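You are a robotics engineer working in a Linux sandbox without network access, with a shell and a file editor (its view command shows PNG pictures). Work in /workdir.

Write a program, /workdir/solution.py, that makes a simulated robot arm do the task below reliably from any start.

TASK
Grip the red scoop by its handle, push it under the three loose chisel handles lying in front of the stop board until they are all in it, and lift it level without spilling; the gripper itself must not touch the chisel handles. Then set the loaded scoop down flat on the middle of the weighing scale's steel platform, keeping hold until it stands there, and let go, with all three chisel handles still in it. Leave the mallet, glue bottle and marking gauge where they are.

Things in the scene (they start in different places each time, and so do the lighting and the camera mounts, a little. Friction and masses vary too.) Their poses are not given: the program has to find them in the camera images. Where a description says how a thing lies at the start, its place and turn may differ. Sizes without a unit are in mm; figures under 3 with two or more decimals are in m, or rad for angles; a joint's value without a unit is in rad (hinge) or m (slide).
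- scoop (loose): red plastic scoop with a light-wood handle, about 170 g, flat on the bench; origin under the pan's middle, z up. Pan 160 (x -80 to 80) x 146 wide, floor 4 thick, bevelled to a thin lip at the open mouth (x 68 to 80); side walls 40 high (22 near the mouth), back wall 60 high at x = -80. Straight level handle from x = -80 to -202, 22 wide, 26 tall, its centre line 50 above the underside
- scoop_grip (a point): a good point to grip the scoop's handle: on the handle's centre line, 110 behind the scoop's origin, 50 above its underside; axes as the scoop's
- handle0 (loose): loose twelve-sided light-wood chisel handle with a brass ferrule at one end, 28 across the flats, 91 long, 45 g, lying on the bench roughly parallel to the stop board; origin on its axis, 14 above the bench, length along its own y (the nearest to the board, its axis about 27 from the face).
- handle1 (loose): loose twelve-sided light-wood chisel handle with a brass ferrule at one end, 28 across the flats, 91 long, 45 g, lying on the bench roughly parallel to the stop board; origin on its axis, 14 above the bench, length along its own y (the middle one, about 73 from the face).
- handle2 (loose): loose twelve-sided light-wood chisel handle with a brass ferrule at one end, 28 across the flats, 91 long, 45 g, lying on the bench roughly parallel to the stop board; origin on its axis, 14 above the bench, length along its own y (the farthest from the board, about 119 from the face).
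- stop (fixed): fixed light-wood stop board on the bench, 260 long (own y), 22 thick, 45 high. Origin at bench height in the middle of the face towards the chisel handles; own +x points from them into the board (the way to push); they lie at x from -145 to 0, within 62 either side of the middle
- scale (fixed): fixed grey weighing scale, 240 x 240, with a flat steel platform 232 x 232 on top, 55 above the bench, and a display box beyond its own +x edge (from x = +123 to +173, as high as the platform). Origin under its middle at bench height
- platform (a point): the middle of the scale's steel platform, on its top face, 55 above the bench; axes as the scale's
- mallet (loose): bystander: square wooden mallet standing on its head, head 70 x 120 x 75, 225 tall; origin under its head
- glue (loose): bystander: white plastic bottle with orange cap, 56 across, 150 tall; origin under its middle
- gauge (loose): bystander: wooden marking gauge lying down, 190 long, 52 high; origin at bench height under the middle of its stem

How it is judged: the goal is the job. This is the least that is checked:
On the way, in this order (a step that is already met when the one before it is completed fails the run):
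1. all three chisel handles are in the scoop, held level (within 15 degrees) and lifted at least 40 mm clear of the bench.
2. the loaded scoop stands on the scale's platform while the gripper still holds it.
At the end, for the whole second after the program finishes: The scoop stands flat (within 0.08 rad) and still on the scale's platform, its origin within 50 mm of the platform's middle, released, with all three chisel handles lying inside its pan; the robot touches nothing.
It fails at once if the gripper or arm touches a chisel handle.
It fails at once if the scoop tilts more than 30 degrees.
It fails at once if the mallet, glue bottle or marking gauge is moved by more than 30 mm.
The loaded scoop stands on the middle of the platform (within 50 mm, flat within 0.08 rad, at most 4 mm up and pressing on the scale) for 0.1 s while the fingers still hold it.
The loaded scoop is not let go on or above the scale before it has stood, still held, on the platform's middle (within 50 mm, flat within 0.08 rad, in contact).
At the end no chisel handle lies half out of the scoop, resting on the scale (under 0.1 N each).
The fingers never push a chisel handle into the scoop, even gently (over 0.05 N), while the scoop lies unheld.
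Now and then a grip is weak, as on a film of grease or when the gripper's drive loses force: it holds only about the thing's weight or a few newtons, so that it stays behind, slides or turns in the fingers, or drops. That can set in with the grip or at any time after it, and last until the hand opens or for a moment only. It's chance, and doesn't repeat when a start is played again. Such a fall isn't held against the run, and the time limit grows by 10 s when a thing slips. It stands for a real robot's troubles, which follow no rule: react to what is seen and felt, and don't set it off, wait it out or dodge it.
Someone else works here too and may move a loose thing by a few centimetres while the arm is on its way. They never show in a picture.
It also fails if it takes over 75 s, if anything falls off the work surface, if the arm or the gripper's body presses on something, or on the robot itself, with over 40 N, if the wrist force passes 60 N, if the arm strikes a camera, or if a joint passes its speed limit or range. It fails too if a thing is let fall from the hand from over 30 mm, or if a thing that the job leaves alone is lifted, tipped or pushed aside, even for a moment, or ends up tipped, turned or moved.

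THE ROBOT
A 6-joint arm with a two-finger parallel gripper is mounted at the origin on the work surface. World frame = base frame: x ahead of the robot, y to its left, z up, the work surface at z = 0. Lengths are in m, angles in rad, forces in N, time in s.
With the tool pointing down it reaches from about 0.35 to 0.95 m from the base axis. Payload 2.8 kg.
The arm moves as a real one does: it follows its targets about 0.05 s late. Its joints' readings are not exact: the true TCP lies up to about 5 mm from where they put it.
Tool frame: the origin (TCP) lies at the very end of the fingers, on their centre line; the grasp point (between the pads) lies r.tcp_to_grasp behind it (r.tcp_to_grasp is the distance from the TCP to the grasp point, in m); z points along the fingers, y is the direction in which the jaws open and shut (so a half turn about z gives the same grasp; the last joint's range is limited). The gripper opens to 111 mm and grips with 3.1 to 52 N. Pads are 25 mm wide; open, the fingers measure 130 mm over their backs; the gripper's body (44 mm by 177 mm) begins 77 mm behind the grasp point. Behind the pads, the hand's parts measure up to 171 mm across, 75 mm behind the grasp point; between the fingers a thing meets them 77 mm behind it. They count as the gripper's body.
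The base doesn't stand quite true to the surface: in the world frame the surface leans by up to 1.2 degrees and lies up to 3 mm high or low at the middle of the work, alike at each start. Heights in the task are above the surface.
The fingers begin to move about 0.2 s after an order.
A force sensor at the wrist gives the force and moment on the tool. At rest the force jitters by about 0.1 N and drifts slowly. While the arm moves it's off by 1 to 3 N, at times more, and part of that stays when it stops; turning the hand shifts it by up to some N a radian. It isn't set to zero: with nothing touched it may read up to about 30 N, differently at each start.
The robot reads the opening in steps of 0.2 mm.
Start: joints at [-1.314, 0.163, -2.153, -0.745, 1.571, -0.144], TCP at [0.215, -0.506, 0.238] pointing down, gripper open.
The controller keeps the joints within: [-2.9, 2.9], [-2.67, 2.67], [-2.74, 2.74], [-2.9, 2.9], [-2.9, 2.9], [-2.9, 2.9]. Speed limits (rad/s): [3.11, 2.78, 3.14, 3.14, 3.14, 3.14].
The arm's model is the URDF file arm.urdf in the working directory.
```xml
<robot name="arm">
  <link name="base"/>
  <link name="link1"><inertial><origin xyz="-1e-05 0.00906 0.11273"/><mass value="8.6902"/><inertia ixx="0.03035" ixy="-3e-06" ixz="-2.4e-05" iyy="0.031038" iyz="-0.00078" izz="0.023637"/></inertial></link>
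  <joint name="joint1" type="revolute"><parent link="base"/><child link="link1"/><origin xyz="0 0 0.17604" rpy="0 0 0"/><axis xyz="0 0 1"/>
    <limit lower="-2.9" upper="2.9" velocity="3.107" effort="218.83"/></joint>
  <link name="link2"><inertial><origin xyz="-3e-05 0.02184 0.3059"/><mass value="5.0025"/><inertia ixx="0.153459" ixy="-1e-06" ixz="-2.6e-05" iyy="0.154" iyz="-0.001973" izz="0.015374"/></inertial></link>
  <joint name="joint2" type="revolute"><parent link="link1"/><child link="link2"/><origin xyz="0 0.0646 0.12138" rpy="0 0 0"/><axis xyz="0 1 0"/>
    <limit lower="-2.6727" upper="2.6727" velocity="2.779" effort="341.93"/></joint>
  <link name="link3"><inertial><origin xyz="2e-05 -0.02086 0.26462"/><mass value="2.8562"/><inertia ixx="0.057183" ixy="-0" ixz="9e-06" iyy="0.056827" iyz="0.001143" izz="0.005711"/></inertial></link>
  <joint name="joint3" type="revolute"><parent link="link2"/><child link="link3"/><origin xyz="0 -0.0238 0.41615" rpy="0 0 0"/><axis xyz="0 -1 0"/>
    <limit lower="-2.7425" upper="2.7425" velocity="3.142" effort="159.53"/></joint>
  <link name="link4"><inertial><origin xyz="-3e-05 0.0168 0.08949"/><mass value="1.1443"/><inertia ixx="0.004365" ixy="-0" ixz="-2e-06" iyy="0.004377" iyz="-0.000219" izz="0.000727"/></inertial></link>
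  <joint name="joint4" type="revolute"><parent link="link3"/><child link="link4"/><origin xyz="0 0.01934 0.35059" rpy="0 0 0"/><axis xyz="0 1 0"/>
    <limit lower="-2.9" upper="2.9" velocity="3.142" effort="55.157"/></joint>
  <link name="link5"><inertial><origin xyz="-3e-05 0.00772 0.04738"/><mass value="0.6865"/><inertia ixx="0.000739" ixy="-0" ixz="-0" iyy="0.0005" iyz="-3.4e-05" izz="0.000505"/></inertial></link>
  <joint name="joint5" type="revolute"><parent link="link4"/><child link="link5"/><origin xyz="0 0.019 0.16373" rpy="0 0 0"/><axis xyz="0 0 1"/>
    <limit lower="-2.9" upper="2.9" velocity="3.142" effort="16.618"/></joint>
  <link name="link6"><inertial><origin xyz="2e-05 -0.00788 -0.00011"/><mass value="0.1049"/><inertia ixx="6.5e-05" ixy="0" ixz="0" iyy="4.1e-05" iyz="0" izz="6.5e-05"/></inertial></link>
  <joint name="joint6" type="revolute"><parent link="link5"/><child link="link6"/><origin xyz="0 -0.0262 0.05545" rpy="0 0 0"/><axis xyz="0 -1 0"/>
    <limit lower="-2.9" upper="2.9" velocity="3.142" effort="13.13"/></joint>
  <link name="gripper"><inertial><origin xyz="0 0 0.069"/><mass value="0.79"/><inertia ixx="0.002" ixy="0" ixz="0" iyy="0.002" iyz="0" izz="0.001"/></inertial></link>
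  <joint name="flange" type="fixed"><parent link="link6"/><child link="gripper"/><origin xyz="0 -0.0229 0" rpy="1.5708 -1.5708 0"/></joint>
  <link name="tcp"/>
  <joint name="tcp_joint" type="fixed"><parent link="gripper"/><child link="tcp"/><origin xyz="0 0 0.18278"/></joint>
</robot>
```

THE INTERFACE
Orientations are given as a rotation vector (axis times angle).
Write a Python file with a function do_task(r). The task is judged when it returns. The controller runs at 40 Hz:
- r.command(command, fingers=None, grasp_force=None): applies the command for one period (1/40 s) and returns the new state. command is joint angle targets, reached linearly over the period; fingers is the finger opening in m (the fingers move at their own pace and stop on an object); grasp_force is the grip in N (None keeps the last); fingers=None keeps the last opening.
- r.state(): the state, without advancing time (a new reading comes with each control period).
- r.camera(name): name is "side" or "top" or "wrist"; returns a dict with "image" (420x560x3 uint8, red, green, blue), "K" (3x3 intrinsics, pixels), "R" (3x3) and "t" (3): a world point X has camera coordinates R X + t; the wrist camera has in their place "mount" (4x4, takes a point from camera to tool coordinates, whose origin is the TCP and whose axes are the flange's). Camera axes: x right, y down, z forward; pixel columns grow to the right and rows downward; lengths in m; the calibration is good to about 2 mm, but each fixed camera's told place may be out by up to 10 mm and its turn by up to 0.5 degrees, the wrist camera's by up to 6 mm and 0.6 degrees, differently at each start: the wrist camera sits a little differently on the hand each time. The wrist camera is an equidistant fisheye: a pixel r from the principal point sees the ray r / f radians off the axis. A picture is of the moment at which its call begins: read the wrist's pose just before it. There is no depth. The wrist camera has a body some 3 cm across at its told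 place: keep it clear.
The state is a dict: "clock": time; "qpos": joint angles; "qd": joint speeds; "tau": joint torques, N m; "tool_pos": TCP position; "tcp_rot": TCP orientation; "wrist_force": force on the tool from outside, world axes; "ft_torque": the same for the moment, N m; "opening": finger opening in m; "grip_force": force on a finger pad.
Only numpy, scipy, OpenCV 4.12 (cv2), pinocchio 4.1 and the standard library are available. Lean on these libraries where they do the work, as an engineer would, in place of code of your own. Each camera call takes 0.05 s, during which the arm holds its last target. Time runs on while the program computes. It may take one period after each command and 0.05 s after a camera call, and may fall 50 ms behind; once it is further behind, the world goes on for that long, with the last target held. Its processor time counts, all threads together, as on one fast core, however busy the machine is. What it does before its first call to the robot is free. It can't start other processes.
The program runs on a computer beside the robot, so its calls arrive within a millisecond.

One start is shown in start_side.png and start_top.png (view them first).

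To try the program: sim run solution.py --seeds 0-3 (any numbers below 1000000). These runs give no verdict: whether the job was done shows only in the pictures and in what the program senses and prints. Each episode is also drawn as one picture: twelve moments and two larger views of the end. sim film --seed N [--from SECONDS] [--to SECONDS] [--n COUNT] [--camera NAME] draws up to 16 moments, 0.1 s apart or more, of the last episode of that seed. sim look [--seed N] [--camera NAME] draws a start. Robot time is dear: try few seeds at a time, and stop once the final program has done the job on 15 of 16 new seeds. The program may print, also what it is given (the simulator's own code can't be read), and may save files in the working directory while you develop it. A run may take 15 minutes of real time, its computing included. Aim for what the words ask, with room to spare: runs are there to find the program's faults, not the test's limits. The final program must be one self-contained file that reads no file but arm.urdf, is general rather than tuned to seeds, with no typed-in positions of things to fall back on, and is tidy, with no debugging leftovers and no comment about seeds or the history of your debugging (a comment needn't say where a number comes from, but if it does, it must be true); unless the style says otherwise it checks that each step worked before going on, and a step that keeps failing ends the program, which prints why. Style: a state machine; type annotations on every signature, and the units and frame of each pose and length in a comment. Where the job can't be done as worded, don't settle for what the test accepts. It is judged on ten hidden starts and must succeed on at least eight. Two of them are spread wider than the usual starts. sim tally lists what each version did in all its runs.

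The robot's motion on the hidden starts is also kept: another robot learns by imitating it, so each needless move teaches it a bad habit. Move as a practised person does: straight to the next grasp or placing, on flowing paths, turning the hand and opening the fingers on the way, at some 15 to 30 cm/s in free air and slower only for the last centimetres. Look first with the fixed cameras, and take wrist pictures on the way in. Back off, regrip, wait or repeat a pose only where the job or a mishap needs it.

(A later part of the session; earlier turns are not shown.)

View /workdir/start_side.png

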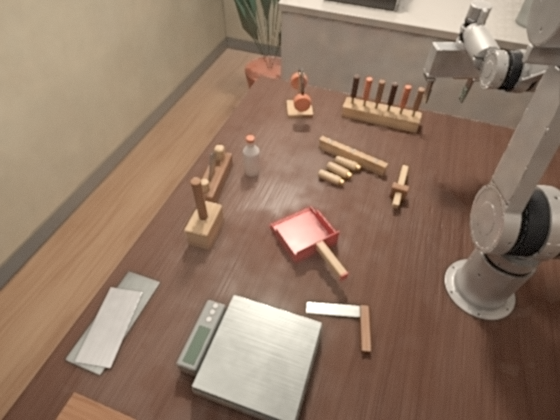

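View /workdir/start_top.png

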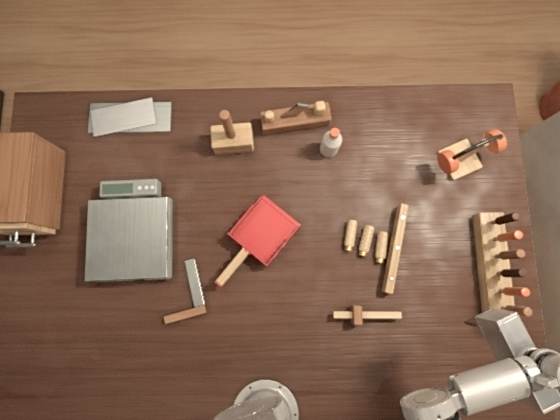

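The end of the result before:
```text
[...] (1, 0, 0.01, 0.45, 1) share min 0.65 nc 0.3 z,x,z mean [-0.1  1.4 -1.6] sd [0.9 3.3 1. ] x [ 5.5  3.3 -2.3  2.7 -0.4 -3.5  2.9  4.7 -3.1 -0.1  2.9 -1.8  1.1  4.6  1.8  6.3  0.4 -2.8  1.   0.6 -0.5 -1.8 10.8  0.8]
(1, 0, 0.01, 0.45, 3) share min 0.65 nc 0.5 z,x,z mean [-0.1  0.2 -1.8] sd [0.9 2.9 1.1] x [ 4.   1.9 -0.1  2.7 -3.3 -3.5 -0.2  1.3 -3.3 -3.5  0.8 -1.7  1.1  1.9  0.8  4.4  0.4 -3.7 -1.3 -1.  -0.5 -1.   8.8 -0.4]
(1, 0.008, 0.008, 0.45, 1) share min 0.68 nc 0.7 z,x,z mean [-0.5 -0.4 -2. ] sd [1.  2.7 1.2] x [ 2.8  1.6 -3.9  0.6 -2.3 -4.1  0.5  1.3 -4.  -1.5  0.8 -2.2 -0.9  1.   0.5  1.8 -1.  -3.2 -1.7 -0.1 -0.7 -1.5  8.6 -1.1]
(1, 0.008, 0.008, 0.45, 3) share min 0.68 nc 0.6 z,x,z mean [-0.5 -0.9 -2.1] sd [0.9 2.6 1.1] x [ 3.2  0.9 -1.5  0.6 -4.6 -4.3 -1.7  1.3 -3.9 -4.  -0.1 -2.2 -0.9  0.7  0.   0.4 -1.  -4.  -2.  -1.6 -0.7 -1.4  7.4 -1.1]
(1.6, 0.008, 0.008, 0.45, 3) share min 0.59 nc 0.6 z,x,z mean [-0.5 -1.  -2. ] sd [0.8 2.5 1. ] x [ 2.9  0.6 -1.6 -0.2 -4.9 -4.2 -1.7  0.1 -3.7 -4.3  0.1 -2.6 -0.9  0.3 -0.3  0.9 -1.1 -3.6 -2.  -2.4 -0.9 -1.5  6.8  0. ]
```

```bash
cd /workdir && cat src/a_head.py src/b_vision.py
```

```bash
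cd /workdir && cat src/c_robot.py; wc src/*
```

```bash
cd /workdir && head -c 28000 src/d_task.py
```

```bash
cd /workdir && tail -c +28001 src/d_task.py
```

```text
"""Scoop up three chisel handles against a stop board and stand the loaded scoop on a scale.

Units: m, rad, N, s. A `Pose` is a 4x4 matrix that takes points from a thing's own frame to the frame
named beside it (the world unless said otherwise). The bench frame is the world frame tipped and raised
so that its plane z = 0 is the bench top. Each thing's own frame is the one in the task's description.
"""
from __future__ import annotations

import os
from collections import Counter, deque
from copy import deepcopy
from dataclasses import dataclass
from enum import Enum, auto
from functools import cached_property
from itertools import product
from typing import Any, Callable, Iterable, Sequence

import cv2
import numpy as np
import pinocchio as pin
from scipy.interpolate import CubicHermiteSpline
from scipy.ndimage import gaussian_filter1d
from scipy.spatial.transform import Rotation

cv2.setNumThreads(1)

Array = np.ndarray
Pose = np.ndarray
Rect = tuple[float, float, float, float]  # x from, x to, y from, y to; m, in a thing's own frame


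# ---------------------------------------------------------------- geometry

def pose(position: Sequence[float] = (0, 0, 0), rotvec: Sequence[float] = (0, 0, 0)) -> Pose:
    """Pose from a position (m) and a rotation vector (rad), both in the parent frame."""
    matrix = np.eye(4)
    matrix[:3, :3] = pin.exp3(np.asarray(rotvec, float))
    matrix[:3, 3] = position
    return matrix


def planar(x: float, y: float, yaw: float) -> Pose:
    """Pose of a thing lying on its parent frame's plane z = 0 (m, m, rad)."""
    return pose((x, y, 0), (0, 0, yaw))


def flatten(matrix: Pose) -> Array:
    """x, y (m) and yaw (rad) of a pose, in its parent frame."""
    return np.array([matrix[0, 3], matrix[1, 3], np.arctan2(matrix[1, 0], matrix[0, 0])])


def apply(matrix: Pose, points: Array | Sequence[float]) -> Array:
    """Points (m) taken from a pose's own frame to its parent frame."""
    return np.asarray(points) @ matrix[:3, :3].T + matrix[:3, 3]


def wrap(angle: float) -> float:
    """The same angle within half a turn of zero (rad)."""
    return (angle + np.pi) % (2 * np.pi) - np.pi


def box(x0: float, x1: float, y0: float, y1: float, z0: float, z1: float) -> Array:
    """Corners of a box (m, in the frame of the limits)."""
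    return np.array([(x, y, z) for x in (x0, x1) for y in (y0, y1) for z in (z0, z1)])


def rod(radius: float, half_length: float) -> Array:
    """Corners of a twelve-sided rod along y, as high above z = 0 as a chisel handle's axis (m)."""
    turns = (np.arange(12) + 0.5) * np.pi / 6
    return np.array([(radius * np.cos(a), y, CHISEL_RADIUS + radius * np.sin(a))
                     for a in turns for y in (-half_length, half_length)])


def post(radius: float, z0: float, z1: float) -> Array:
    """Corners of an upright twelve-sided post about the z axis (m)."""
    return np.array([(radius * np.cos(a), radius * np.sin(a), z) for a in np.arange(12) * np.pi / 6 for z in (z0, z1)])


inv = np.linalg.inv

# ---------------------------------------------------------------- the things (m, each in its own frame)

LIP_X = 0.080
PAN_HALF_WIDTH = 0.073
HANDLE_END_X = -0.202
GRIP_POINT = (-0.110, 0.0, 0.050)
CHISEL_RADIUS = 0.014
CHISEL_HALF_LENGTH = 0.0455
CHISEL_AREA = 0.00245  # m^2, seen from above
BOARD_HALF_LENGTH = 0.130
BOARD_HEIGHT = 0.045
PLATFORM_HEIGHT = 0.055
CHISELS = ("handle0", "handle1", "handle2")
WORK_MIDDLE = (0.55, 0.0, 0.0)  # m, world: the point about which the bench's lean is expressed
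WORK_AREA: Rect = (0.1, 1.0, -0.72, 0.72)  # m, bench frame: what the arm can reach


@dataclass(frozen=True)
class Part:
    """A convex piece of a thing, and the colour map in which it stands out (None: it only hides things)."""
    corners: Array  # m, the thing's frame
    colour: str | None
    plainness: float = 1.0  # from 0 to 1, how surely its edges show


CHISEL_PARTS = [Part(rod(0.0145, 0.032), "wood"),
                Part(box(-0.007, 0.007, -CHISEL_HALF_LENGTH, CHISEL_HALF_LENGTH, 0.005, 0.023), "wood")]
SHAPES: dict[str, list[Part]] = {  # m, each in its own frame
    "scoop": [
        Part(np.vstack([box(-0.078, 0.068, -0.073, 0.073, 0, 0.004), box(0.08, 0.08, -0.073, 0.073, 0, 0.0005)]), "red"),
        Part(box(-0.08, -0.077, -0.073, 0.073, 0, 0.060), "red", 0.35),  # the back wall, often in shadow
        Part(box(-0.078, 0.035, 0.070, 0.073, 0.004, 0.040), "red"),
        Part(box(-0.078, 0.035, -0.073, -0.070, 0.004, 0.040), "red"),
        Part(box(0.035, 0.071, 0.069, 0.074, 0, 0.022), None),
        Part(box(0.035, 0.071, -0.074, -0.069, 0, 0.022), None),
        Part(box(-0.088, -0.08, -0.017, 0.017, 0.034, 0.064), None),
        Part(box(-0.196, -0.08, -0.011, 0.011, 0.037, 0.063), "wood"),
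    ],
    "stop": [Part(box(0, 0.022, -BOARD_HALF_LENGTH, BOARD_HALF_LENGTH, 0, BOARD_HEIGHT), "wood")],
    "scale": [Part(box(-0.12, 0.12, -0.12, 0.12, 0, 0.048), "grey"),
              Part(box(-0.116, 0.116, -0.116, 0.116, 0.048, PLATFORM_HEIGHT), "grey"),
              Part(box(0.118, 0.178, -0.10, 0.10, 0, PLATFORM_HEIGHT), None)],
    "mallet": [Part(box(-0.035, 0.035, -0.06, 0.06, 0, 0.075), "wood"), Part(post(0.017, 0.075, 0.225), None)],
    "glue": [Part(post(0.0285, 0, 0.10), "white"), Part(np.vstack([post(0.028, 0.10, 0.10), post(0.015, 0.13, 0.15)]), None)],
    "gauge": [Part(box(-0.095, 0.095, -0.01, 0.01, 0.016, 0.036), "wood")],
    **{name: CHISEL_PARTS for name in CHISELS},
}


# ---------------------------------------------------------------- pictures

@dataclass(frozen=True)
class Colour:
    """How to tell a material from the bench: a mix of red, green and blue, divided by the brightness plus a floor."""
    mix: tuple[float, float, float]
    floor: float
    faint: float  # excess over the bench's value at which the material begins to show
    clear: float  # and at which it is certain


COLOURS = {
    "wood": Colour((-5.0, 15.0, -10.0), 60, 0.14, 0.45),  # yellowness, which glare on the bench hardly changes
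    "red": Colour((1.25, -3.75, 2.5), 20, 0.2, 0.5),
    "grey": Colour((-4.0, 0.0, 4.0), 30, 0.45, 0.95),
    "white": Colour((-4.0, 0.0, 4.0), 30, 0.08, 0.45),
    "orange": Colour((8.0, -4.0, -4.0), 255, 0.08, 0.4),
    "green": Colour((-8.0, 10.0, -2.0), 60, 0.2, 0.8),
}


class Picture:
    """One camera picture, with the hand's pose at that moment."""

    def __init__(self, name: str, shot: dict[str, Array], tool: Pose, robot_parts: list[Array]) -> None:
        self.name = name
        self.tool = tool  # world
        self.robot_parts = robot_parts  # corners of convex pieces of the robot; m, world
        self.intrinsics = shot["K"]
        if name == "wrist":
            self.told = tool @ shot["mount"]  # camera to world, as told
        else:
            self.told = inv(np.block([[shot["R"], shot["t"][:, None]], [np.zeros(3), 1.0]]))
        self.image = shot["image"]

    @cached_property
    def _layers(self) -> Array:
        """Red, green, blue and brightness, all equally sharp: the camera blurs colour more than brightness."""
        colours = self.image.astype(np.float32)
        brightness = cv2.cvtColor(colours, cv2.COLOR_RGB2GRAY)
        soft = cv2.GaussianBlur(brightness, (0, 0), 1.5)
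        if self.name == "wrist":
            return cv2.merge([colours, soft])
        # Things are small in the fixed pictures, so restore the colour's detail by a local regression on brightness.
        soft_mean = cv2.blur(soft, (5, 5))
        variance = cv2.blur(soft * soft, (5, 5)) - soft_mean * soft_mean + 20
        layers = []
        for channel in cv2.split(colours):
            tint = channel - brightness
            gain = (cv2.blur(soft * tint, (5, 5)) - soft_mean * cv2.blur(tint, (5, 5))) / variance
            layers.append(channel + cv2.blur(gain, (5, 5)) * (brightness - soft))
        return cv2.merge([*layers, brightness])

    def project(self, points: Array) -> Array:
        """Pixels of points given in the camera's frame (m)."""
        if self.name == "wrist":
            off_axis = np.maximum(np.hypot(points[..., 0], points[..., 1]), 1e-9)
            scale = np.arctan2(off_axis, points[..., 2]) / off_axis
        else:
            scale = 1 / points[..., 2]
        return points[..., :2] * (scale * self.intrinsics[0, 0])[..., None] + self.intrinsics[:2, 2]

    def sample(self, colour: str, pixels: Array) -> tuple[Array, Array]:
        """A colour's mix, and what to divide it by to discount the light, at a grid of pixels; NaN outside the picture."""
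        values = cv2.remap(self._layers, pixels.astype(np.float32), None, cv2.INTER_LINEAR,
                           borderMode=cv2.BORDER_CONSTANT, borderValue=(np.nan,) * 4)
        return values[..., :3] @ np.float32(COLOURS[colour].mix), values[..., 3] + COLOURS[colour].floor


def outline(corners: Array) -> Array:
    """Those corners of a convex piece (m, camera frame) that lie on its silhouette, in order round it."""
    rays = (corners[:, :2] / np.maximum(corners[:, 2:], 0.01)).astype(np.float32)
    return corners[cv2.convexHull(rays, returnPoints=False)[:, 0]]


def covered(points: Array, ring: Array, margin: float) -> Array:
    """Which points lie within `margin` (rad) of the silhouette `ring` or inside it (m, camera frame)."""
    rays = ring[:, :2] / np.maximum(ring[:, 2:], 0.01)
    sides = np.roll(rays, -1, axis=0) - rays
    outward = np.column_stack([sides[:, 1], -sides[:, 0]]) / (np.linalg.norm(sides, axis=1)[:, None] + 1e-12)
    seen = points[:, :2] / np.maximum(points[:, 2:], 0.01)
    return (outward @ seen.T - (rays * outward).sum(1)[:, None]).max(0) < margin


def edge_points(parts: list[Part], to_camera: Pose, hiders: list[Array], focal: float) -> tuple[Array, Array, Array]:
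    """Points on a thing's visible silhouette, the silhouette's direction there (m, the thing's frame), their parts."""
    rings = [outline(apply(to_camera, part.corners)) for part in parts]
    points, directions, owners = [], [], []
    for index, ring in enumerate(rings):
        if parts[index].colour is None:
            continue
        for start, end in zip(ring, np.roll(ring, -1, axis=0)):
            length = focal * np.linalg.norm(start[:2] / start[2] - end[:2] / end[2])  # pixels
            count = min(int(max(length / 4, np.sqrt(2 * length))), 14)
            if count and np.linalg.norm(end - start) > 0.01:
                points.append(start + np.outer((np.arange(count) + 0.5) / count, end - start))
                directions += [(end - start) / np.linalg.norm(end - start)] * count
                owners += [index] * count
    points, directions, owners = np.vstack(points), np.array(directions), np.array(owners)
    ahead = points + 0.001 * directions
    step = ahead[:, :2] / ahead[:, 2:] - points[:, :2] / points[:, 2:]
    step /= np.linalg.norm(step, axis=1)[:, None]
    beside = points + np.column_stack([step[:, 1], -step[:, 0], np.zeros(len(step))]) * points[:, 2:] * 1.5 / focal
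    keep = points[:, 2] > 0.05
    for index, ring in enumerate(rings):
        keep &= (owners == index) | ~covered(beside, ring, 0.0)
    for ring in hiders:
        keep &= ~covered(points, ring, 2.5 / focal)
    return apply(inv(to_camera), points[keep]), directions[keep] @ to_camera[:3, :3], owners[keep]


CLOSE_REACH = 4  # pixels


def find_edges(picture: Picture, pixels: Array, normals: Array, colours: Array, reach: int) -> tuple[Array, Array]:
    """How far out along each normal the colour ends (pixels, NaN if nowhere), and which were in the picture."""
    steps = np.arange(-reach - 2, reach + 3)
    lines = pixels[:, None] + steps[:, None] * normals[:, None]
    profiles = np.zeros(lines.shape[:2], np.float32)
    for colour in set(colours):
        mix, light = picture.sample(colour, lines[colours == colour])
        if reach <= CLOSE_REACH:  # dividing point by point would shift the edge towards its darker side
            profiles[colours == colour] = mix / light[:, [reach + 2]]
        else:  # but over a long line it keeps shadows from passing for edges
            profiles[colours == colour] = np.minimum(mix / light, 0.6 if colour == "red" else np.inf)
    in_view = np.isfinite(profiles[:, reach - 1:reach + 6]).all(1)
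    fall = np.nan_to_num(-gaussian_filter1d(profiles, 1.2, axis=1, order=1, mode="nearest", radius=3))
    best = np.argmax((fall / (1 + 0.5 * (steps / reach) ** 2))[:, 1:-1], axis=1) + 1
    before, peak, after = (fall[np.arange(len(best)), best + k] for k in (-1, 0, 1))
    offsets = steps[best] + 0.5 * (after - before) / np.maximum(2 * peak - before - after, 1e-6)
    return np.where((peak > 0.05) & (peak >= before) & (peak >= after), offsets, np.nan), in_view


# ---------------------------------------------------------------- what the robot believes

class Belief:
    """Kalman filter over the things' poses, the bench's lean and the cameras' mounting errors.

    A thing on the bench is (x, y, yaw) in the bench frame. A camera's error is a shift (m) and a turn (rad)
    in its own frame. "held" is the scoop's shift and turn, about its grip point, from the intended hold.
    """

    SPREADS = {
        "top": [0.006] * 3 + [0.005] * 3,
        "side": [0.006] * 3 + [0.005] * 3,
        "arm": [0.004, 0.004, 0.002, 0.002, 0.002, 0.006],  # by which the arm's readings miss the fixed cameras' world
        "wrist": [0.003] * 3 + [0.006] * 3,
        "shake": [0.0008] * 3 + [0.002] * 3,  # the wrist camera's error in one picture alone
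        "bench": [0.003, 0.012, 0.012],  # height (m), turns about x and y (rad)
        "held": [0.008, 0.0003, 0.008, 0.003, 0.05, 0.003],  # the jaws fix y, roll and yaw
        **{name: [0.03, 0.03, 0.2] for name in SHAPES},
    }
    EDGE_NOISE = 1.5  # pixels; generous, since neighbouring edge points err together

    def __init__(self) -> None:
        self.intended_hold = np.eye(4)  # scoop to tool
        ends = np.cumsum([len(spread) for spread in self.SPREADS.values()])
        self.slots = {name: np.arange(end - len(spread), end) for (name, spread), end in zip(self.SPREADS.items(), ends)}
        self.mean = np.zeros(ends[-1])
        self.covariance = np.diag(np.concatenate(list(self.SPREADS.values())) ** 2)
        self.placed: set[str] = set()
        self.holding = False
        self.scoop_support = 0.0  # m above the bench: what the scoop stands on when it is not held

    def __getitem__(self, name: str) -> Array:
        """A copy of one entry's mean."""
        return self.mean[self.slots[name]]

    def forget(self, name: str, value: Array | float = 0.0, spread: Sequence[float] | None = None) -> None:
        """Start afresh on one entry, from a rough value."""
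        slot = self.slots[name]
        self.mean[slot] = value
        self.covariance[slot, :] = self.covariance[:, slot] = 0
        self.covariance[slot, slot] = np.square(self.SPREADS[name] if spread is None else spread)
        if name in SHAPES:
            self.placed.add(name)

    def loosen(self, name: str, spread: Sequence[float]) -> None:
< truncated lines 308-416 >
...meshgrid(np.arange(area[0], area[1], cell), np.arange(area[2], area[3], cell))

    def _points(self, picture: Picture, height: float) -> Array:
        """The grid's points at a height (m, grid frame), in the camera's frame."""
        to_camera = inv(self.belief.camera(picture)) @ self.frame
        return apply(to_camera, np.dstack([self.x, self.y, np.full_like(self.x, height)]))

    def lay(self, picture: Picture, colour: str, height: float) -> tuple[Array, Array]:
        """A colour's mix and the light (see Picture.sample) on the plane at a height (m, grid frame)."""
        return picture.sample(colour, picture.project(self._points(picture, height)))

    def mask(self, picture: Picture, colour: str, height: float, widest: float | None = None, seen: Array | bool = True) -> Array:
        """From 0 to 1, how clearly each cell at a height (m, grid frame) has the colour rather than the bench's.

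        With `widest` (m), only narrower patches count, each against its own surroundings. Only `seen` cells count.
        """
        values = np.divide(*self.lay(picture, colour, height))
        seen = seen & np.isfinite(values)
        bench = np.median(values[seen][::7]) if seen.any() else 0.0
        excess = np.where(seen, values - bench, np.float32(0))
        if widest is not None:
            excess = cv2.morphologyEx(np.maximum(excess, 0), cv2.MORPH_TOPHAT, block(int(widest / self.cell) | 1))
        return np.clip((excess - COLOURS[colour].faint) / (COLOURS[colour].clear - COLOURS[colour].faint), 0, 1)

    def hidden(self, picture: Picture, height: float, names: Iterable[str]) -> Array:
        """Which cells at a height (m, grid frame) are out of the picture, or behind the robot or the named things."""
        points = self._points(picture, height)
        flat = points.reshape(-1, 3)
        hidden = np.any([covered(flat, ring, 0.003) for ring in self.belief.hiders(picture, names)], axis=0)
        return hidden.reshape(self.x.shape) | np.isnan(self.lay(picture, "wood", height)[0]) | (points[..., 2] < 0.02)

    def within(self, where: Array, rect: Rect) -> Array:
        """Which cells lie in a rectangle of a thing at `where` (x, y, yaw in the grid's frame)."""
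        return inside(self.x - where[0], self.y - where[1], where[2], rect)

    def share(self, mask: Array, where: Array, rect: Rect) -> float:
        """A mask's mean over a rectangle of a thing at `where` (x, y, yaw in the grid's frame)."""
        cells = self.within(where, rect)
        return float(mask[cells].sum() / max(cells.sum(), 1))

    def search(self, mask: Array, pattern: Sequence[tuple[Rect, float]], yaws: Array) -> tuple[Array, float]:
        """The place (x, y, yaw in the grid's frame) with the highest weighted sum of the mask's means over rectangles."""
        rows, columns = mask.shape
        size = int(np.hypot(rows, columns)) + 1
        spans = [(np.round(np.array(rect) / self.cell + 0.5).astype(int), weight) for rect, weight in pattern]
        pad = max(np.abs(span).max() for span, _ in spans)
        best, best_score = np.zeros(3), -np.inf
        for yaw in yaws:
            turn = np.array([[np.cos(yaw), -np.sin(yaw)], [np.sin(yaw), np.cos(yaw)]])
            to_grid = np.column_stack([turn, np.array([columns, rows]) / 2 - turn @ np.full(2, size / 2 + pad)])
            turned = cv2.warpAffine(mask, to_grid, (size + 2 * pad,) * 2, flags=cv2.INTER_LINEAR | cv2.WARP_INVERSE_MAP,
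                                    borderMode=cv2.BORDER_REPLICATE)
            sums = cv2.integral(turned, sdepth=cv2.CV_32F)
            scores = np.zeros((size, size), np.float32)
            for (x0, x1, y0, y1), weight in spans:
                strip = sums[pad + y1:pad + y1 + size] - sums[pad + y0:pad + y0 + size]
                scores += (strip[:, pad + x1:pad + x1 + size] - strip[:, pad + x0:pad + x0 + size]) * float(
                    weight / ((x1 - x0) * (y1 - y0)))
            _, score, _, (column, row) = cv2.minMaxLoc(scores)
            if score > best_score:
                offset = to_grid @ (column + pad, row + pad, 1) * self.cell
                best, best_score = np.array([self.x[0, 0] + offset[0], self.y[0, 0] + offset[1], yaw]), score
        return best, best_score


def block(size: int) -> Array:
    """A square of `size` cells, for morphology."""
    return np.ones((size, size), np.uint8)


def inside(x: Array, y: Array, yaw: float, rect: Rect) -> Array:
    """Which points (m, from a thing's origin, parent axes) lie in a rectangle of the thing turned by `yaw`."""
    along, across = x * np.cos(yaw) + y * np.sin(yaw), y * np.cos(yaw) - x * np.sin(yaw)
    return (along >= rect[0]) & (along <= rect[1]) & (across >= rect[2]) & (across <= rect[3])


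def grown(rect: Rect, margin: float) -> Rect:
    """A rectangle with a margin (m) all round."""
    return rect[0] - margin, rect[1] + margin, rect[2] - margin, rect[3] + margin


def solid(rect: Rect, margin: float, weight: float = 1.0) -> list[tuple[Rect, float]]:
    """Pattern that scores the mean in a rectangle less `weight` times the mean in a band (m) round it."""
    x0, x1, y0, y1 = rect
    band = [(x0 - margin, x0, y0, y1), (x1, x1 + margin, y0, y1), (x0, x1, y0 - margin, y0), (x0, x1, y1, y1 + margin)]
    lengths = np.array([y1 - y0, y1 - y0, x1 - x0, x1 - x0])
    return [(rect, 1.0), *zip(band, -weight * lengths / lengths.sum())]


def turns(span: float, step: float) -> Array:
    """Yaws (rad) over a span, both given in degrees."""
    return np.radians(np.arange(-span / 2, span / 2, step))


def quarter_turns(where: Array) -> list[Array]:
    """A place (x, y, yaw) facing each of four ways."""
    return [where + (0, 0, quarter * np.pi / 2) for quarter in (-1, 0, 1, 2)]


FOOTPRINTS: dict[str, Rect] = {  # m, each in its thing's own frame; "heap" is where the chisel handles start, by the board
    "pan": (-LIP_X, LIP_X, -PAN_HALF_WIDTH, PAN_HALF_WIDTH),
    "grip": (HANDLE_END_X, -LIP_X, -0.011, 0.011),
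    "chisel": (-CHISEL_RADIUS, CHISEL_RADIUS, -CHISEL_HALF_LENGTH, CHISEL_HALF_LENGTH),
    "stop": (0.0, 0.022, -BOARD_HALF_LENGTH, BOARD_HALF_LENGTH),
    "heap": (-0.145, 0.0, -0.062, 0.062),
    "scale": (-0.12, 0.12, -0.12, 0.12),
    "display": (0.123, 0.173, -0.09, 0.09),
    "mallet": (-0.035, 0.035, -0.06, 0.06),
    "glue": (-0.028, 0.028, -0.028, 0.028),
    "gauge": (-0.095, 0.095, -0.011, 0.011),
    "fence": (-0.05, 0.05, -0.03, 0.03),
}


ROUGH_SPREAD = (0.008, 0.008, 0.2)  # m, m, rad: the error of a place that a search finds


class Failure(Exception):
    """A step did not work and cannot be made to."""


def require(what: str, found: tuple[Array, float], least: float) -> Array:
    """The place from a search, provided that its score is convincing."""
    if found[1] < least:
        raise Failure(f"cannot find the {what} (match {found[1]:.2f})")
    return found[0]


def search_scoop(belief: Belief, picture: Picture, area: Rect) -> tuple[Array, float]:
    """Rough place of the scoop (bench frame): a red pan, facing about as before or else away from its handle."""
    plan = Plan(belief, area, 0.008, belief.bench() @ pose((0, 0, belief.scoop_support)))
    pan, score = plan.search(plan.mask(picture, "red", 0.025), solid((-0.078, 0.078, -0.078, 0.078), 0.025), turns(90, 6))
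    if "scoop" in belief.placed:
        return min(quarter_turns(pan), key=lambda where: abs(wrap(where[2] - belief["scoop"][2]))), score
    wood = plan.mask(picture, "wood", GRIP_POINT[2])

    def handle_shows(where: Array) -> float:
        """Wood right up to the pan and all along the middle line, but not beside it."""
        along = [plan.share(wood, where, (x - 0.03, x, -0.012, 0.012)) for x in (-0.09, -0.12, -0.15)]
        beside = [plan.share(wood, where, (-0.2, -0.1, y - 0.01, y + 0.01)) for y in (-0.035, 0.035)]
        return along[0] + np.mean(along) + min(along) - sum(beside)

    return max(quarter_turns(pan), key=handle_shows), score


def search_stop(belief: Belief, top: Picture) -> Array:
    """Rough place of the stop board (bench frame): a long narrow bar with wood heaped on one side of its middle."""
    plan = Plan(belief, WORK_AREA, 0.006)
    wood = plan.mask(top, "wood", 0.03)
    bar = (-0.013, 0.013, -BOARD_HALF_LENGTH, BOARD_HALF_LENGTH)
    flanks = [((x - 0.012, x + 0.012, y - 0.033, y + 0.033), -0.5) for x in (-0.035, 0.035) for y in (-0.1, 0.1)]
    pattern = [*solid(bar, 0.03, 0.3), *flanks, ((-0.15, 0.15, -0.04, 0.04), 0.6)]
    for _ in range(5):
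        middle = require("stop board", plan.search(wood, pattern, turns(180, 5)), 0.4)
        for yaw in (0, np.pi):
            face = flatten(planar(*middle) @ planar(0, 0, yaw) @ planar(-0.009, 0, 0))
            heap, behind = (plan.share(wood, face, rect) for rect in ((-0.14, -0.05, -0.04, 0.04), (0.045, 0.07, -0.13, 0.13)))
            beside = [plan.share(wood, face, (-0.14, -0.02, y, y + 0.035)) for y in (-0.12, 0.085)]
            if heap > 0.25 + behind + min(beside):
                return face
        wood[plan.within(middle, grown(bar, 0.03))] = 0
    raise Failure("cannot find a stop board with chisel handles in front of it")


def search_scale(belief: Belief, top: Picture, side: Picture) -> Array:
    """Rough place of the scale (bench frame): a grey square in both pictures, with the display beside it."""
    plan = Plan(belief, WORK_AREA, 0.01)
    above, aslant = (plan.mask(picture, "grey", PLATFORM_HEIGHT) for picture in (top, side))
    grey = np.where(plan.hidden(side, PLATFORM_HEIGHT, []), above, np.minimum(above, aslant))  # glare shows in one only
    square = require("scale", plan.search(grey, solid(FOOTPRINTS["scale"], 0.03), turns(90, 5)), 0.3)
    green = sum(plan.mask(picture, "green", PLATFORM_HEIGHT, 0.06) for picture in (top, side))
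    facing = max(quarter_turns(square), key=lambda where: plan.share(green + grey, where, FOOTPRINTS["display"]))
    shoulders = [((0.128, 0.17, y - 0.012, y + 0.012), -0.15) for y in (-0.11, 0.11)]
    pattern = [*solid(FOOTPRINTS["scale"], 0.03), (FOOTPRINTS["display"], 0.35), *shoulders, ((0.18, 0.21, -0.09, 0.09), -0.1)]
    return plan.search(grey, pattern, facing[2] + turns(15, 2.5))[0]


def search_chisels(belief: Belief, pictures: Sequence[Picture], area: Rect, count: int,
                   before: Picture | None = None) -> list[Array]:
    """Rough places (bench frame) of up to `count` chisel handles lying on the bench in `area` (stop board's frame).

    Each picture fills in what those before it cannot see, and what none sees is taken to be unchanged.
    Wood that already showed in the picture `before`, other than in the heap at the board, belongs to other things.
    """
    plan = Plan(belief, area, 0.004, belief.thing("stop", pictures[0].tool))
    wood, unseen = np.zeros(plan.x.shape, np.float32), np.ones(plan.x.shape, bool)
    for picture in pictures:
        seen = ~plan.hidden(picture, CHISEL_RADIUS, sorted(belief.placed - set(CHISELS)))
        yellow, grey = (plan.mask(picture, colour, CHISEL_RADIUS, seen=seen) for colour in ("wood", "grey"))
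        mask = yellow * (1 - grey) * unseen
        lit = np.nan_to_num(plan.lay(picture, "wood", CHISEL_RADIUS)[1] - COLOURS["wood"].floor) * mask
        wood += np.clip(2 * lit / (cv2.dilate(lit, block(7)) + 1) - 0.7, 0, 1) * mask  # dark gaps drop out
        unseen &= ~seen
    for name in belief.placed & set(CHISELS):
        wood[unseen & plan.within(flatten(inv(planar(*belief["stop"])) @ planar(*belief[name])), FOOTPRINTS["chisel"])] = 1
    if before is not None:
        others = cv2.dilate(plan.mask(before, "wood", CHISEL_RADIUS), block(3))
        wood *= 1 - others * ~plan.within(np.zeros(3), grown(FOOTPRINTS["heap"], 0.01))
    places = []
    for _ in range(count):
        where, score = plan.search(wood, solid(grown(FOOTPRINTS["chisel"], -0.002), 0.008, 0.6), turns(96, 6))
        if score < 0.4:
            break
        wood[plan.within(where, grown(FOOTPRINTS["chisel"], 0.002))] = 0
        places.append(flatten(planar(*belief["stop"]) @ planar(*where)))
    return places


def measure_load(belief: Belief, wrist: Picture) -> tuple[int, float]:
    """How many chisel handles show in the pan, and how far forward they reach (m, scoop frame)."""
    scoop = belief.thing("scoop", wrist.tool)
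    plan = Plan(belief, (-0.076, 0.067, -0.068, 0.069), 0.002, scoop)
    height = 0.004 + CHISEL_RADIUS
    wood = np.nan_to_num(np.divide(*plan.lay(wrist, "wood", height)), nan=-1.0) > 0.1
    eye = (inv(scoop) @ belief.camera(wrist))[:3, 3]
    foreshortening = np.cos(np.arctan2(plan.x - eye[0], eye[2] - height))
    shown = (wood * foreshortening).sum() * plan.cell ** 2 / CHISEL_AREA
    count = int(shown + 0.8)  # the back wall hides up to half of the hindmost one
    return count, float(plan.x[0][wood.sum(0) * plan.cell > 0.02].max(initial=-LIP_X))


def search_bystanders(belief: Belief, top: Picture, side: Picture) -> dict[str, tuple[Array, float]]:
    """Rough places (bench frame) of the mallet, the glue bottle and the marking gauge, each with its score."""
    plan = Plan(belief, WORK_AREA, 0.007)
    free = ~(plan.within(belief["stop"], grown(FOOTPRINTS["stop"], 0.012)) | plan.within(belief["stop"], FOOTPRINTS["heap"])
             | plan.within(belief["scale"], (-0.13, 0.18, -0.13, 0.13))
             | plan.within(belief["scoop"], grown(FOOTPRINTS["grip"], 0.015)))

    def both(colour: str, height: float, widest: float | None = None) -> Array:
        """Only what really is at that height (m) falls on the same cells in both pictures."""
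        return np.minimum(plan.mask(top, colour, height, widest), plan.mask(side, colour, height, widest)) * free

    head = cv2.morphologyEx((both("wood", 0.03) + both("wood", 0.07)) / 2, cv2.MORPH_CLOSE, block(5))
    candidates = []
    for _ in range(4):  # other wooden things may look as like a mallet's head, but lack its edges
        mallet = plan.search(head, solid(FOOTPRINTS["mallet"], 0.025), turns(180, 10))
        trial = deepcopy(belief)
        trial.forget("mallet", mallet[0], ROUGH_SPREAD)
        candidates.append((trial.fit(top, "mallet", 5, 0.0) + trial.fit(side, "mallet", 5, 0.0), mallet))
        if candidates[-1][0] > 1.0:
            break
        head[plan.within(mallet[0], grown(FOOTPRINTS["mallet"], 0.01))] = 0
    mallet = max(candidates, key=lambda candidate: candidate[0])[1]
    cap = cv2.dilate(both("orange", 0.142, 0.06), block(7))
    body = np.mean([both("white", height, 0.08) for height in (0.03, 0.06, 0.09)], axis=0)
    bottle = body * (0.2 + 0.8 * cap) * ~plan.within(mallet[0], grown(FOOTPRINTS["mallet"], 0.015))
    glue = plan.search(bottle, [(grown(FOOTPRINTS["glue"], -0.004), 1.0)], np.zeros(1))
    stem = (plan.mask(top, "wood", 0.03, 0.05) * free + both("wood", 0.03, 0.06)) / 2
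    gauge = plan.search(stem, solid(FOOTPRINTS["gauge"], 0.025, 2.0), turns(180, 7.5))
    return {"mallet": mallet, "glue": glue, "gauge": gauge}
```

```text
# ---------------------------------------------------------------- the arm

PERIOD = 0.025  # s
GRAVITY = np.array([0.0, 0.0, -9.81])  # m/s^2, world
FLANGE = np.array([0.0, 0.0, -0.18278])  # m, tool frame: the point about which the wrist's moment is read
HAND_CENTRE = FLANGE + (0, 0, 0.069)  # m, tool frame
HAND_MASS = 1.0  # kg: the gripper, and an allowance for its camera
PICTURE_TIME = 0.05  # s for which the arm holds its target while a picture is taken
FRICTION_LEAD = np.array([4.2, 4.2, 4.0, 4.2, 1.3, 1.6]) * 1e-3  # rad of lead that a joint needs to overcome its friction
INERTIA_LEAD = np.array([2.2, 3.7, 1.2, 0.4, 0.4, 0.2]) * 1e-3  # s^2: and to be accelerated, per rad/s^2
SERVO_FADE = 4.0  # 1/s: the rate at which the joints' servos take over a steady lead,
SERVO_SLOW = 0.3  # rad/s: which they do only while no joint is faster than this
CARRY_SPEED = 0.26  # m/s, with the scoop in hand
TURN_SPEED = 1.3  # rad/s
X, Y, Z, YAW, PITCH, ROLL = range(6)  # the entries of a "stance": see Arm


def change(**entries: float) -> Array:
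    """A change of stance, from its named entries (m, rad)."""
    return np.array([entries.get(name, 0.0) for name in ("x", "y", "z", "yaw", "pitch", "roll")])


@dataclass(frozen=True)
class Stroke:
    """One smooth change of stance. Strokes overlap and add up, which makes the hand's path flow."""
    path: Array  # the whole change of stance, or evenly spaced changes along the way to it, one to a row
    start: float  # s
    duration: float  # s
    ramp: float = np.inf  # s spent speeding up, and again slowing down; at most half the duration

    def at(self, time: float | Array) -> Array:
        """The change made by a time (s), or by each of several."""
        share = np.clip((np.asarray(time) - self.start) / self.duration, 0, 1)
        ramp = min(self.ramp / self.duration, 0.5)
        near = np.minimum(share, 1 - share)
        ramped = np.minimum(near, ramp)
        made = (ramped / 2 - ramp / (2 * np.pi) * np.sin(np.pi * ramped / ramp) + near - ramped) / (1 - ramp)
        made = np.where(share < 0.5, made, 1 - made)
        if self.path.ndim == 1:
            return np.multiply.outer(made, self.path)
        return np.stack([np.interp(made, np.linspace(0, 1, len(entry)), entry) for entry in self.path.T], axis=-1)

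    @property
    def end(self) -> float:
        """The time (s) at which it is complete."""
        return self.start + self.duration


def travel_time(length: float, speed: float, ramp: float) -> float:
    """Seconds for a stroke over a length (m or rad) at a top speed (per s), with ramps of `ramp` (s) if it is long."""
    cruise = abs(length) / speed
    return max(cruise + ramp if cruise > ramp else 2 * np.sqrt(cruise * ramp), 0.2)


def stances_along(start: Array, strokes: Sequence[Stroke], count: int) -> Array:
    """The stances reached from `start` at `count` evenly spaced moments of some strokes that begin at time 0."""
    times = np.linspace(0, max(stroke.end for stroke in strokes), count)
    return start + sum(stroke.at(times) for stroke in strokes)


def path_length(stances: Array) -> float:
    """Length (m) of the grasp point's path through a row of stances."""
    return float(np.linalg.norm(np.diff(stances[:, :3], axis=0), axis=1).sum())


class Arm:
    """Streams overlapping strokes to the robot, and reads its senses.

    The hand is steered by its stance: x, y, z of the grasp point (m, world), then the yaw, pitch (mouth down
    is positive) and roll (rad, world) that the scoop has when it is held as intended.
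    """

    def __init__(self, robot: Any) -> None:
        self.robot = robot
        urdf = os.path.join(os.path.dirname(os.path.abspath(__file__)), "arm.urdf")
        self.model = pin.buildModelFromUrdf(urdf if os.path.exists(urdf) else "arm.urdf")
        self.data = self.model.createData()
        self.tcp = self.model.getFrameId("tcp")
        self.state = robot.state()
        self.joints = np.array(self.state["qpos"])  # rad, as last wanted
        self.speeds = np.zeros(6)  # rad/s, as last wanted
        self.directions = np.zeros(6)  # from -1 to 1, the way each joint last turned
        self.lead = np.zeros(6)  # rad, added to the targets against friction
        self.strokes: list[Stroke] = []
        self.time = 0.0  # s along the strokes
        self.owed = 0.0  # s along the strokes to be made up after a picture
        self.opening: float | None = None  # m, as ordered
        self.grip_force: float | None = None  # N, as ordered
        self.velocities = np.zeros((2, 3))  # m/s, world: of the hand's centre and the pan's
        self.moment = 0.0  # N m about the jaws' axis, mouth down positive, less the hand's own; not zeroed
        self.moment_per_kg = 1.0  # N m that 1 kg in the middle of the pan adds at this instant
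        self.lean = 0.0  # rad
        self.upright = pose(rotvec=(np.pi, 0, 0)) @ pose((0, 0, robot.tcp_to_grasp))  # tool to stance frame, without lean
        self.base = self.stance_of(self.tool, 0.0)  # the stance to which the strokes add

    def lean_hand(self, lean: float) -> None:
        """Choose by how much (rad) the hand will lean back from the pan. It does not move: its stance is renamed."""
        stance, tool = self.stance, self.tool_of(self.stance)
        self.lean = lean
        self.base = self.base + self.stance_of(tool, stance[YAW]) - stance

    @property
    def tool_to_stance(self) -> Pose:
        """Tool to the frame that a stance describes: at the grasp point, with the held scoop's axes."""
        return pose(rotvec=(0, -self.lean, 0)) @ self.upright

    @property
    def intended_hold(self) -> Pose:
        """Scoop to tool, when it is held as intended."""
        return inv(self.tool_to_stance) @ pose(np.negative(GRIP_POINT))

    @property
    def tool(self) -> Pose:
        """Tool to world, as measured."""
        return pose(self.state["tool_pos"], self.state["tcp_rot"])

    @property
    def force(self) -> Array:
        """Force on the hand (N, world); not zeroed."""
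        return np.array(self.state["wrist_force"])

    @property
    def stance(self) -> Array:
        """The stance being commanded."""
        return self.base + sum(stroke.at(self.time) for stroke in self.strokes)

    @property
    def goal(self) -> Array:
        """The stance at which the strokes will end."""
        return self.base + sum(stroke.at(stroke.end) for stroke in self.strokes)

    @property
    def time_left(self) -> float:
        """Seconds until the last stroke ends."""
        return max((stroke.end - self.time for stroke in self.strokes), default=0.0)

    def stance_of(self, tool: Pose, near_yaw: float) -> Array:
        """The stance of a tool pose (world), with its yaw within half a turn of `near_yaw` (rad)."""
        frame = tool @ inv(self.tool_to_stance)
        roll, pitch, yaw = pin.rpy.matrixToRpy(frame[:3, :3])
        return np.r_[frame[:3, 3], near_yaw + wrap(yaw - near_yaw), pitch, roll]

    def tool_of(self, stance: Array) -> Pose:
        """The tool pose (world) of a stance."""
        frame = pose(stance[:3])
        frame[:3, :3] = pin.rpy.rpyToMatrix(stance[ROLL], stance[PITCH], stance[YAW])
        return frame @ self.tool_to_stance

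    def add(self, path: Array, duration: float, delay: float = 0.0, ramp: float = np.inf) -> None:
        """Start a stroke after a delay (s), on top of those under way."""
        self.strokes.append(Stroke(path, self.time + delay, duration, ramp))

    def brake(self, duration: float) -> None:
        """Drop all strokes and slow to a stop within a duration (s)."""
        now = self.stance
        velocity = (self.base + sum(stroke.at(self.time + PERIOD) for stroke in self.strokes) - now) / PERIOD
        self.base = now - velocity * duration / 2
        self.strokes = [Stroke(velocity * duration, self.time - duration, 2 * duration)]

    def stop_at_contact(self) -> None:
        """Drop all strokes and stay where the hand is, which is a little behind where it was commanded."""
        self.base, self.strokes = self.stance_of(self.tool, self.stance[YAW]), []
        self.joints, self.speeds = np.array(self.state["qpos"]), np.zeros(6)

    def solve(self, stance: Array, joints: Array) -> Array:
        """Joint angles (rad) for a stance, starting from those given; NaN if it is out of reach."""
        target = self.tool_of(stance)
        for _ in range(25):
            jacobian = pin.computeFrameJacobian(self.model, self.data, joints, self.tcp, pin.LOCAL_WORLD_ALIGNED)
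            now = pin.updateFramePlacement(self.model, self.data, self.tcp)
            error = np.r_[target[:3, 3] - now.translation, pin.log3(target[:3, :3] @ now.rotation.T)]
            if np.abs(error).max() < 1e-5:
                return joints
            step = jacobian.T @ np.linalg.solve(jacobian @ jacobian.T + 1e-5 * np.eye(6), error)
            joints = joints + step / max(1.0, np.abs(step).max() / 0.3)
        return np.full(6, np.nan)

    def room(self, stances: Array) -> float:
        """Least room (m; 0.3 m to the rad) that the joints and the low-slung fourth hub have along a row of stances."""
        joints, least = self.joints, np.inf
        for stance in stances:
            joints = self.solve(stance, joints)
            if np.isnan(joints).any():
                return -np.inf
            hub = self.data.oMi[4].translation
            limit = 0.3 * (self.model.upperPositionLimit - np.abs(joints) - 0.08).min()
            least = min(least, limit, hub[2] - 0.12, np.hypot(*hub[:2]) - 0.145)
        return least

    def tick(self) -> None:
        """Command one control period."""
        span, self.owed = PERIOD + self.owed, 0.0
        self.time += span
        self.base = self.base + sum(stroke.at(stroke.end) for stroke in self.strokes if stroke.end <= self.time + 1e-9)
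        self.strokes = [stroke for stroke in self.strokes if stroke.end > self.time + 1e-9]
        joints = self.solve(self.stance, self.joints)
        if not (np.abs(joints) < self.model.upperPositionLimit - 0.02).all():
            raise Failure("the hand's path leaves the arm's reach")
        step = joints - self.joints
        step /= max(1.0, np.max(np.abs(step) / (0.7 * PERIOD * self.model.velocityLimit)))
        speeds, directions = step / span, np.clip(self.directions + step / 0.0008, -1, 1)
        if np.abs(speeds).max() < SERVO_SLOW:
            self.lead *= np.exp(-SERVO_FADE * span)
        self.lead += FRICTION_LEAD * (directions - self.directions)
        accelerations = np.clip((speeds - self.speeds) / span, -4, 4)
        self.joints, self.speeds, self.directions = self.joints + step, speeds, directions
        before = self.state["clock"]
        self.state = self.robot.command(self.joints + self.lead + INERTIA_LEAD * accelerations, self.opening, self.grip_force)
        self._weigh(self.state["clock"] - before)

    def _weigh(self, elapsed: float) -> None:
        """Take the hand's own weight and inertia out of the wrist's moment, `elapsed` (s) after the last reading."""
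        axes = self.tool[:3, :3]
        joints = np.array(self.state["qpos"])
        jacobian = pin.computeFrameJacobian(self.model, self.data, joints, self.tcp, pin.LOCAL_WORLD_ALIGNED)
        linear, angular = np.split(jacobian @ self.state["qd"], 2)
        centres = np.array([HAND_CENTRE, self.intended_hold[:3, 3]])
        velocities = linear + np.cross(angular, centres @ axes.T)
        felt = GRAVITY - (velocities - self.velocities) / PERIOD
        self.velocities = velocities
        hand, pan = np.cross((centres - FLANGE) @ axes.T, felt) @ -axes[:, 1]
        if elapsed < 1.5 * PERIOD:  # across a pause the acceleration is not known
            self.moment = self.state["ft_torque"] @ -axes[:, 1] - HAND_MASS * hand
            self.moment_per_kg = max(pan, 0.8)

    def look(self, camera: str) -> Picture:
        """Take a picture, noting where the hand is and what the robot may hide."""
        if self.time_left > 2 * PICTURE_TIME:  # a longer step before and after keeps the hand moving through the pause
            self.owed += PICTURE_TIME / 2
            self.tick()
            self.owed = PICTURE_TIME / 2
        state = self.robot.state()
        shot = self.robot.camera(camera)
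        tool, gap = pose(state["tool_pos"], state["tcp_rot"]), state["opening"] / 2
        hand = [box(-0.024, 0.024, -0.09, 0.09, -0.15, -0.085)]
        hand += [np.vstack([box(-0.014, 0.014, side * gap, side * (gap + 0.012), 0.001, 0.001),
                            box(-0.02, 0.02, side * gap, side * (gap + 0.035), -0.088, -0.088)]) for side in (-1, 1)]
        parts = [apply(tool, corners) for corners in hand]
        if camera != "wrist":
            parts.append(apply(tool, box(-0.04, 0.1, -0.04, 0.04, -0.24, -0.14)))
            pin.forwardKinematics(self.model, self.data, np.array(state["qpos"]))
            hubs = [self.data.oMi[index].translation + box(*[-size, size] * 3)
                    for index, size in enumerate((0.08, 0.08, 0.1, 0.1, 0.085, 0.055, 0.055))]
            parts += [np.vstack(pair) for pair in zip(hubs, hubs[1:])]
        return Picture(camera, shot, tool, parts)


# ---------------------------------------------------------------- paths for the held scoop

@dataclass(frozen=True)
class Obstacle:
    """An upright box on the bench."""
    where: Array  # x, y (m), yaw (rad), bench frame
    rect: Rect
    height: float  # m
    margin: float  # m, the gap wanted
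    rounding: float = 0.0  # m added all round the rectangle


def lattice(corners: Array, spacing: float) -> Array:
    """Points about `spacing` (m) apart, filling the box with the given corners."""
    lines = [np.linspace(side.min(), side.max(), int(np.ceil(np.ptp(side) / spacing)) + 1) for side in corners.T]
    return np.stack(np.meshgrid(*lines), axis=-1).reshape(-1, 3)


def distance(first: Array, second: Array) -> Array:
    """Signed distance (m) from a corner, given how far beyond each of its two sides a point lies."""
    farther = np.maximum(first, second)
    return np.where(np.minimum(first, second) > 0, np.sqrt(first * first + second * second), farther)


class Planner:
    """Finds the plainest way for the hand and the scoop past the things on the bench."""

    def __init__(self, arm: Arm, bench: Pose, obstacles: Sequence[Obstacle], with_scoop: bool) -> None:
        self.arm = arm
        self.obstacles = obstacles
        self.margins = np.array([obstacle.margin for obstacle in obstacles])  # m
        self.world_to_bench = inv(bench)
        # Points on the scoop (m, its own frame), and on the open fingers, the hand and its camera (m, tool frame).
        scoop = np.vstack([lattice(box(*FOOTPRINTS["pan"], 0, 0), 0.024), lattice(box(*FOOTPRINTS["grip"], 0.037, 0.037), 0.03)])
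        fingers = lattice(box(-0.013, 0.013, -0.042, 0.042, -0.04, 0.0), 0.03)
        hand = np.vstack([lattice(box(-0.022, 0.022, -0.089, 0.089, -0.088, -0.088), 0.023),
                          lattice(box(-0.022, 0.022, -0.089, 0.089, -0.17, -0.125), 0.046),
                          box(-0.018, 0.018, -0.05, 0.05, -0.075, -0.075),
                          lattice(box(-0.045, 0.045, -0.045, 0.045, -0.25, -0.19), 0.046),
                          box(0.06, 0.095, -0.026, 0.008, -0.18, -0.145)])
        lowest = scoop - GRIP_POINT if with_scoop else apply(arm.tool_to_stance, fingers)
        self.points = np.vstack([lowest, apply(arm.tool_to_stance, hand)])  # m, stance frame

    def gaps(self, stances: Array) -> Array:
        """The gap (m) at each stance (rows) to each obstacle (columns)."""
        axes = Rotation.from_euler("ZYX", stances[:, YAW:]).as_matrix()
        points = apply(self.world_to_bench, self.points @ axes.transpose(0, 2, 1) + stances[:, None, :3])
        east, north, up = np.moveaxis(points, -1, 0).astype(np.float32, order="C")
        columns = []
        for obstacle in self.obstacles:
            x, y, yaw = obstacle.where.astype(np.float32)
            x0, x1, y0, y1 = obstacle.rect
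            along = (east - x) * np.cos(yaw) + (north - y) * np.sin(yaw)
            across = (north - y) * np.cos(yaw) - (east - x) * np.sin(yaw)
            level = distance(np.maximum(x0 - along, along - x1), np.maximum(y0 - across, across - y1)) - obstacle.rounding
            columns.append(distance(level, up - obstacle.height).min(1))
        return np.column_stack(columns)

    def clearest(self, start: Array, options: Sequence[list[Stroke]]) -> list[Stroke]:
        """The first option (strokes from time 0, from a start stance) that keeps its distance; or else the best."""
        best, best_slack = options[0], -np.inf
        for strokes in options:
            gaps = self.gaps(stances_along(start, strokes, 30))
            slack = (gaps - np.minimum(gaps[0] - 0.001, self.margins)).min()
            if slack >= 0:
                return strokes
            if slack > best_slack + 0.001:
                best, best_slack = strokes, slack
        return best

    def route(self, start: Array, goal: Array, pivot: float, rises: Sequence[float], ramp: float,
              turn_spans: Sequence[tuple[float, float]]) -> list[Stroke]:
        """Strokes (from time 0) that rise, cross while turning, and come down at the goal stance.

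        The turn is about a point `pivot` (m) ahead of the grasp point; the crossing speeds up within `ramp` (s).
        The choices are, in order of preference: how far (m) to rise above the higher end, during which share of
        the crossing to turn, and how far to swing out of the straight line.
        """
        yaws = np.linspace(start[YAW], goal[YAW], 41)
        turn = np.column_stack([-pivot * np.cos(yaws), -pivot * np.sin(yaws), 0 * yaws, yaws, 0 * yaws, 0 * yaws])
        turn -= turn[0]
        ends = np.array([start, goal])
        end_gaps = self.gaps(ends)
        swings = [np.zeros(2)] + [size * np.array([np.cos(angle), np.sin(angle)])
                                  for size, angle in product((0.025, 0.05, 0.08, 0.12), turns(360, 45))]
        choices = sorted(product(rises, enumerate(turn_spans), swings),
                         key=lambda choice: 1.5 * choice[0] + 0.01 * choice[1][0] + np.linalg.norm(choice[2]))
        best, best_slack, best_gaps = [], -np.inf, end_gaps
        for rise, (_, span), swing in choices:
            strokes = self._strokes(goal - start - turn[-1], turn, max(goal[Z] - start[Z], 0) + rise, swing, span, ramp)
            stances = stances_along(start, strokes, 36)
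            gaps = self.gaps(stances)
            # Near an end that is itself tight, the full margin cannot be asked for.
            away = np.linalg.norm((stances - ends[:, None])[..., [X, Y, YAW]] * (1, 1, 0.15), axis=2)
            wanted = np.minimum((end_gaps[:, None] - 0.003 + 0.15 * away[..., None]).min(0), self.margins)
            slack = (gaps - wanted).min()
            if slack > best_slack:
                slack = min(slack, self.arm.room(stances[::3]) + 0.015)
            if slack >= 0:
                return strokes
            if slack > best_slack:
                best, best_slack, best_gaps = strokes, slack, gaps
        if (best_gaps.min(0) < np.minimum(end_gaps.min(0) - 0.004, 0.002)).any():
            raise Failure("there is no clear way for the scoop")
        return best

    @staticmethod
    def _strokes(delta: Array, turn: Array, rise: float, swing: Array, span: tuple[float, float], ramp: float) -> list[Stroke]:
        """Rise (m), crossing by `delta` with a sideways swing (m, world), `turn` within `span` of the crossing, and descent."""
        shares = np.linspace(0, 1, 41)[:, None]
        crossing = shares * delta * [1, 1, 0, 0, 1, 1] + 4 * shares * (1 - shares) * change(x=swing[0], y=swing[1])
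        moving = travel_time(path_length(crossing), CARRY_SPEED, ramp)
        turning = max(travel_time(turn[-1, YAW], TURN_SPEED, 0.4), (span[1] - span[0]) * moving)
        across = turning + (1 - span[1] + span[0]) * moving
        up, down = (travel_time(height, 0.15, 0.35) for height in (rise, rise - delta[Z]))
        start = 0.4 * up if rise > 0.003 else 0.0
        slope = delta[Z] if rise < 0.003 else 0.0  # m: without a rise, the height changes along the crossing
        lag = across - moving if span[1] < 1 else 0.0  # s by which the crossing waits for an early turn
        return [Stroke(change(z=rise), 0.0, up),
                Stroke(crossing + shares * change(z=slope), start + lag, across if span == (0, 1) else moving, ramp),
                Stroke(turn, start + span[0] * moving, turning, 0.6),
                Stroke(change(z=delta[Z] - rise - slope), max(start + across - 0.6 * down, up), down)]

   80   472  3020 src/a_head.py
  586  4124 33027 src/b_vision.py
  370  2631 20715 src/c_robot.py
  703  4492 38352 src/d_task.py
 1739 11719 95114 total
```

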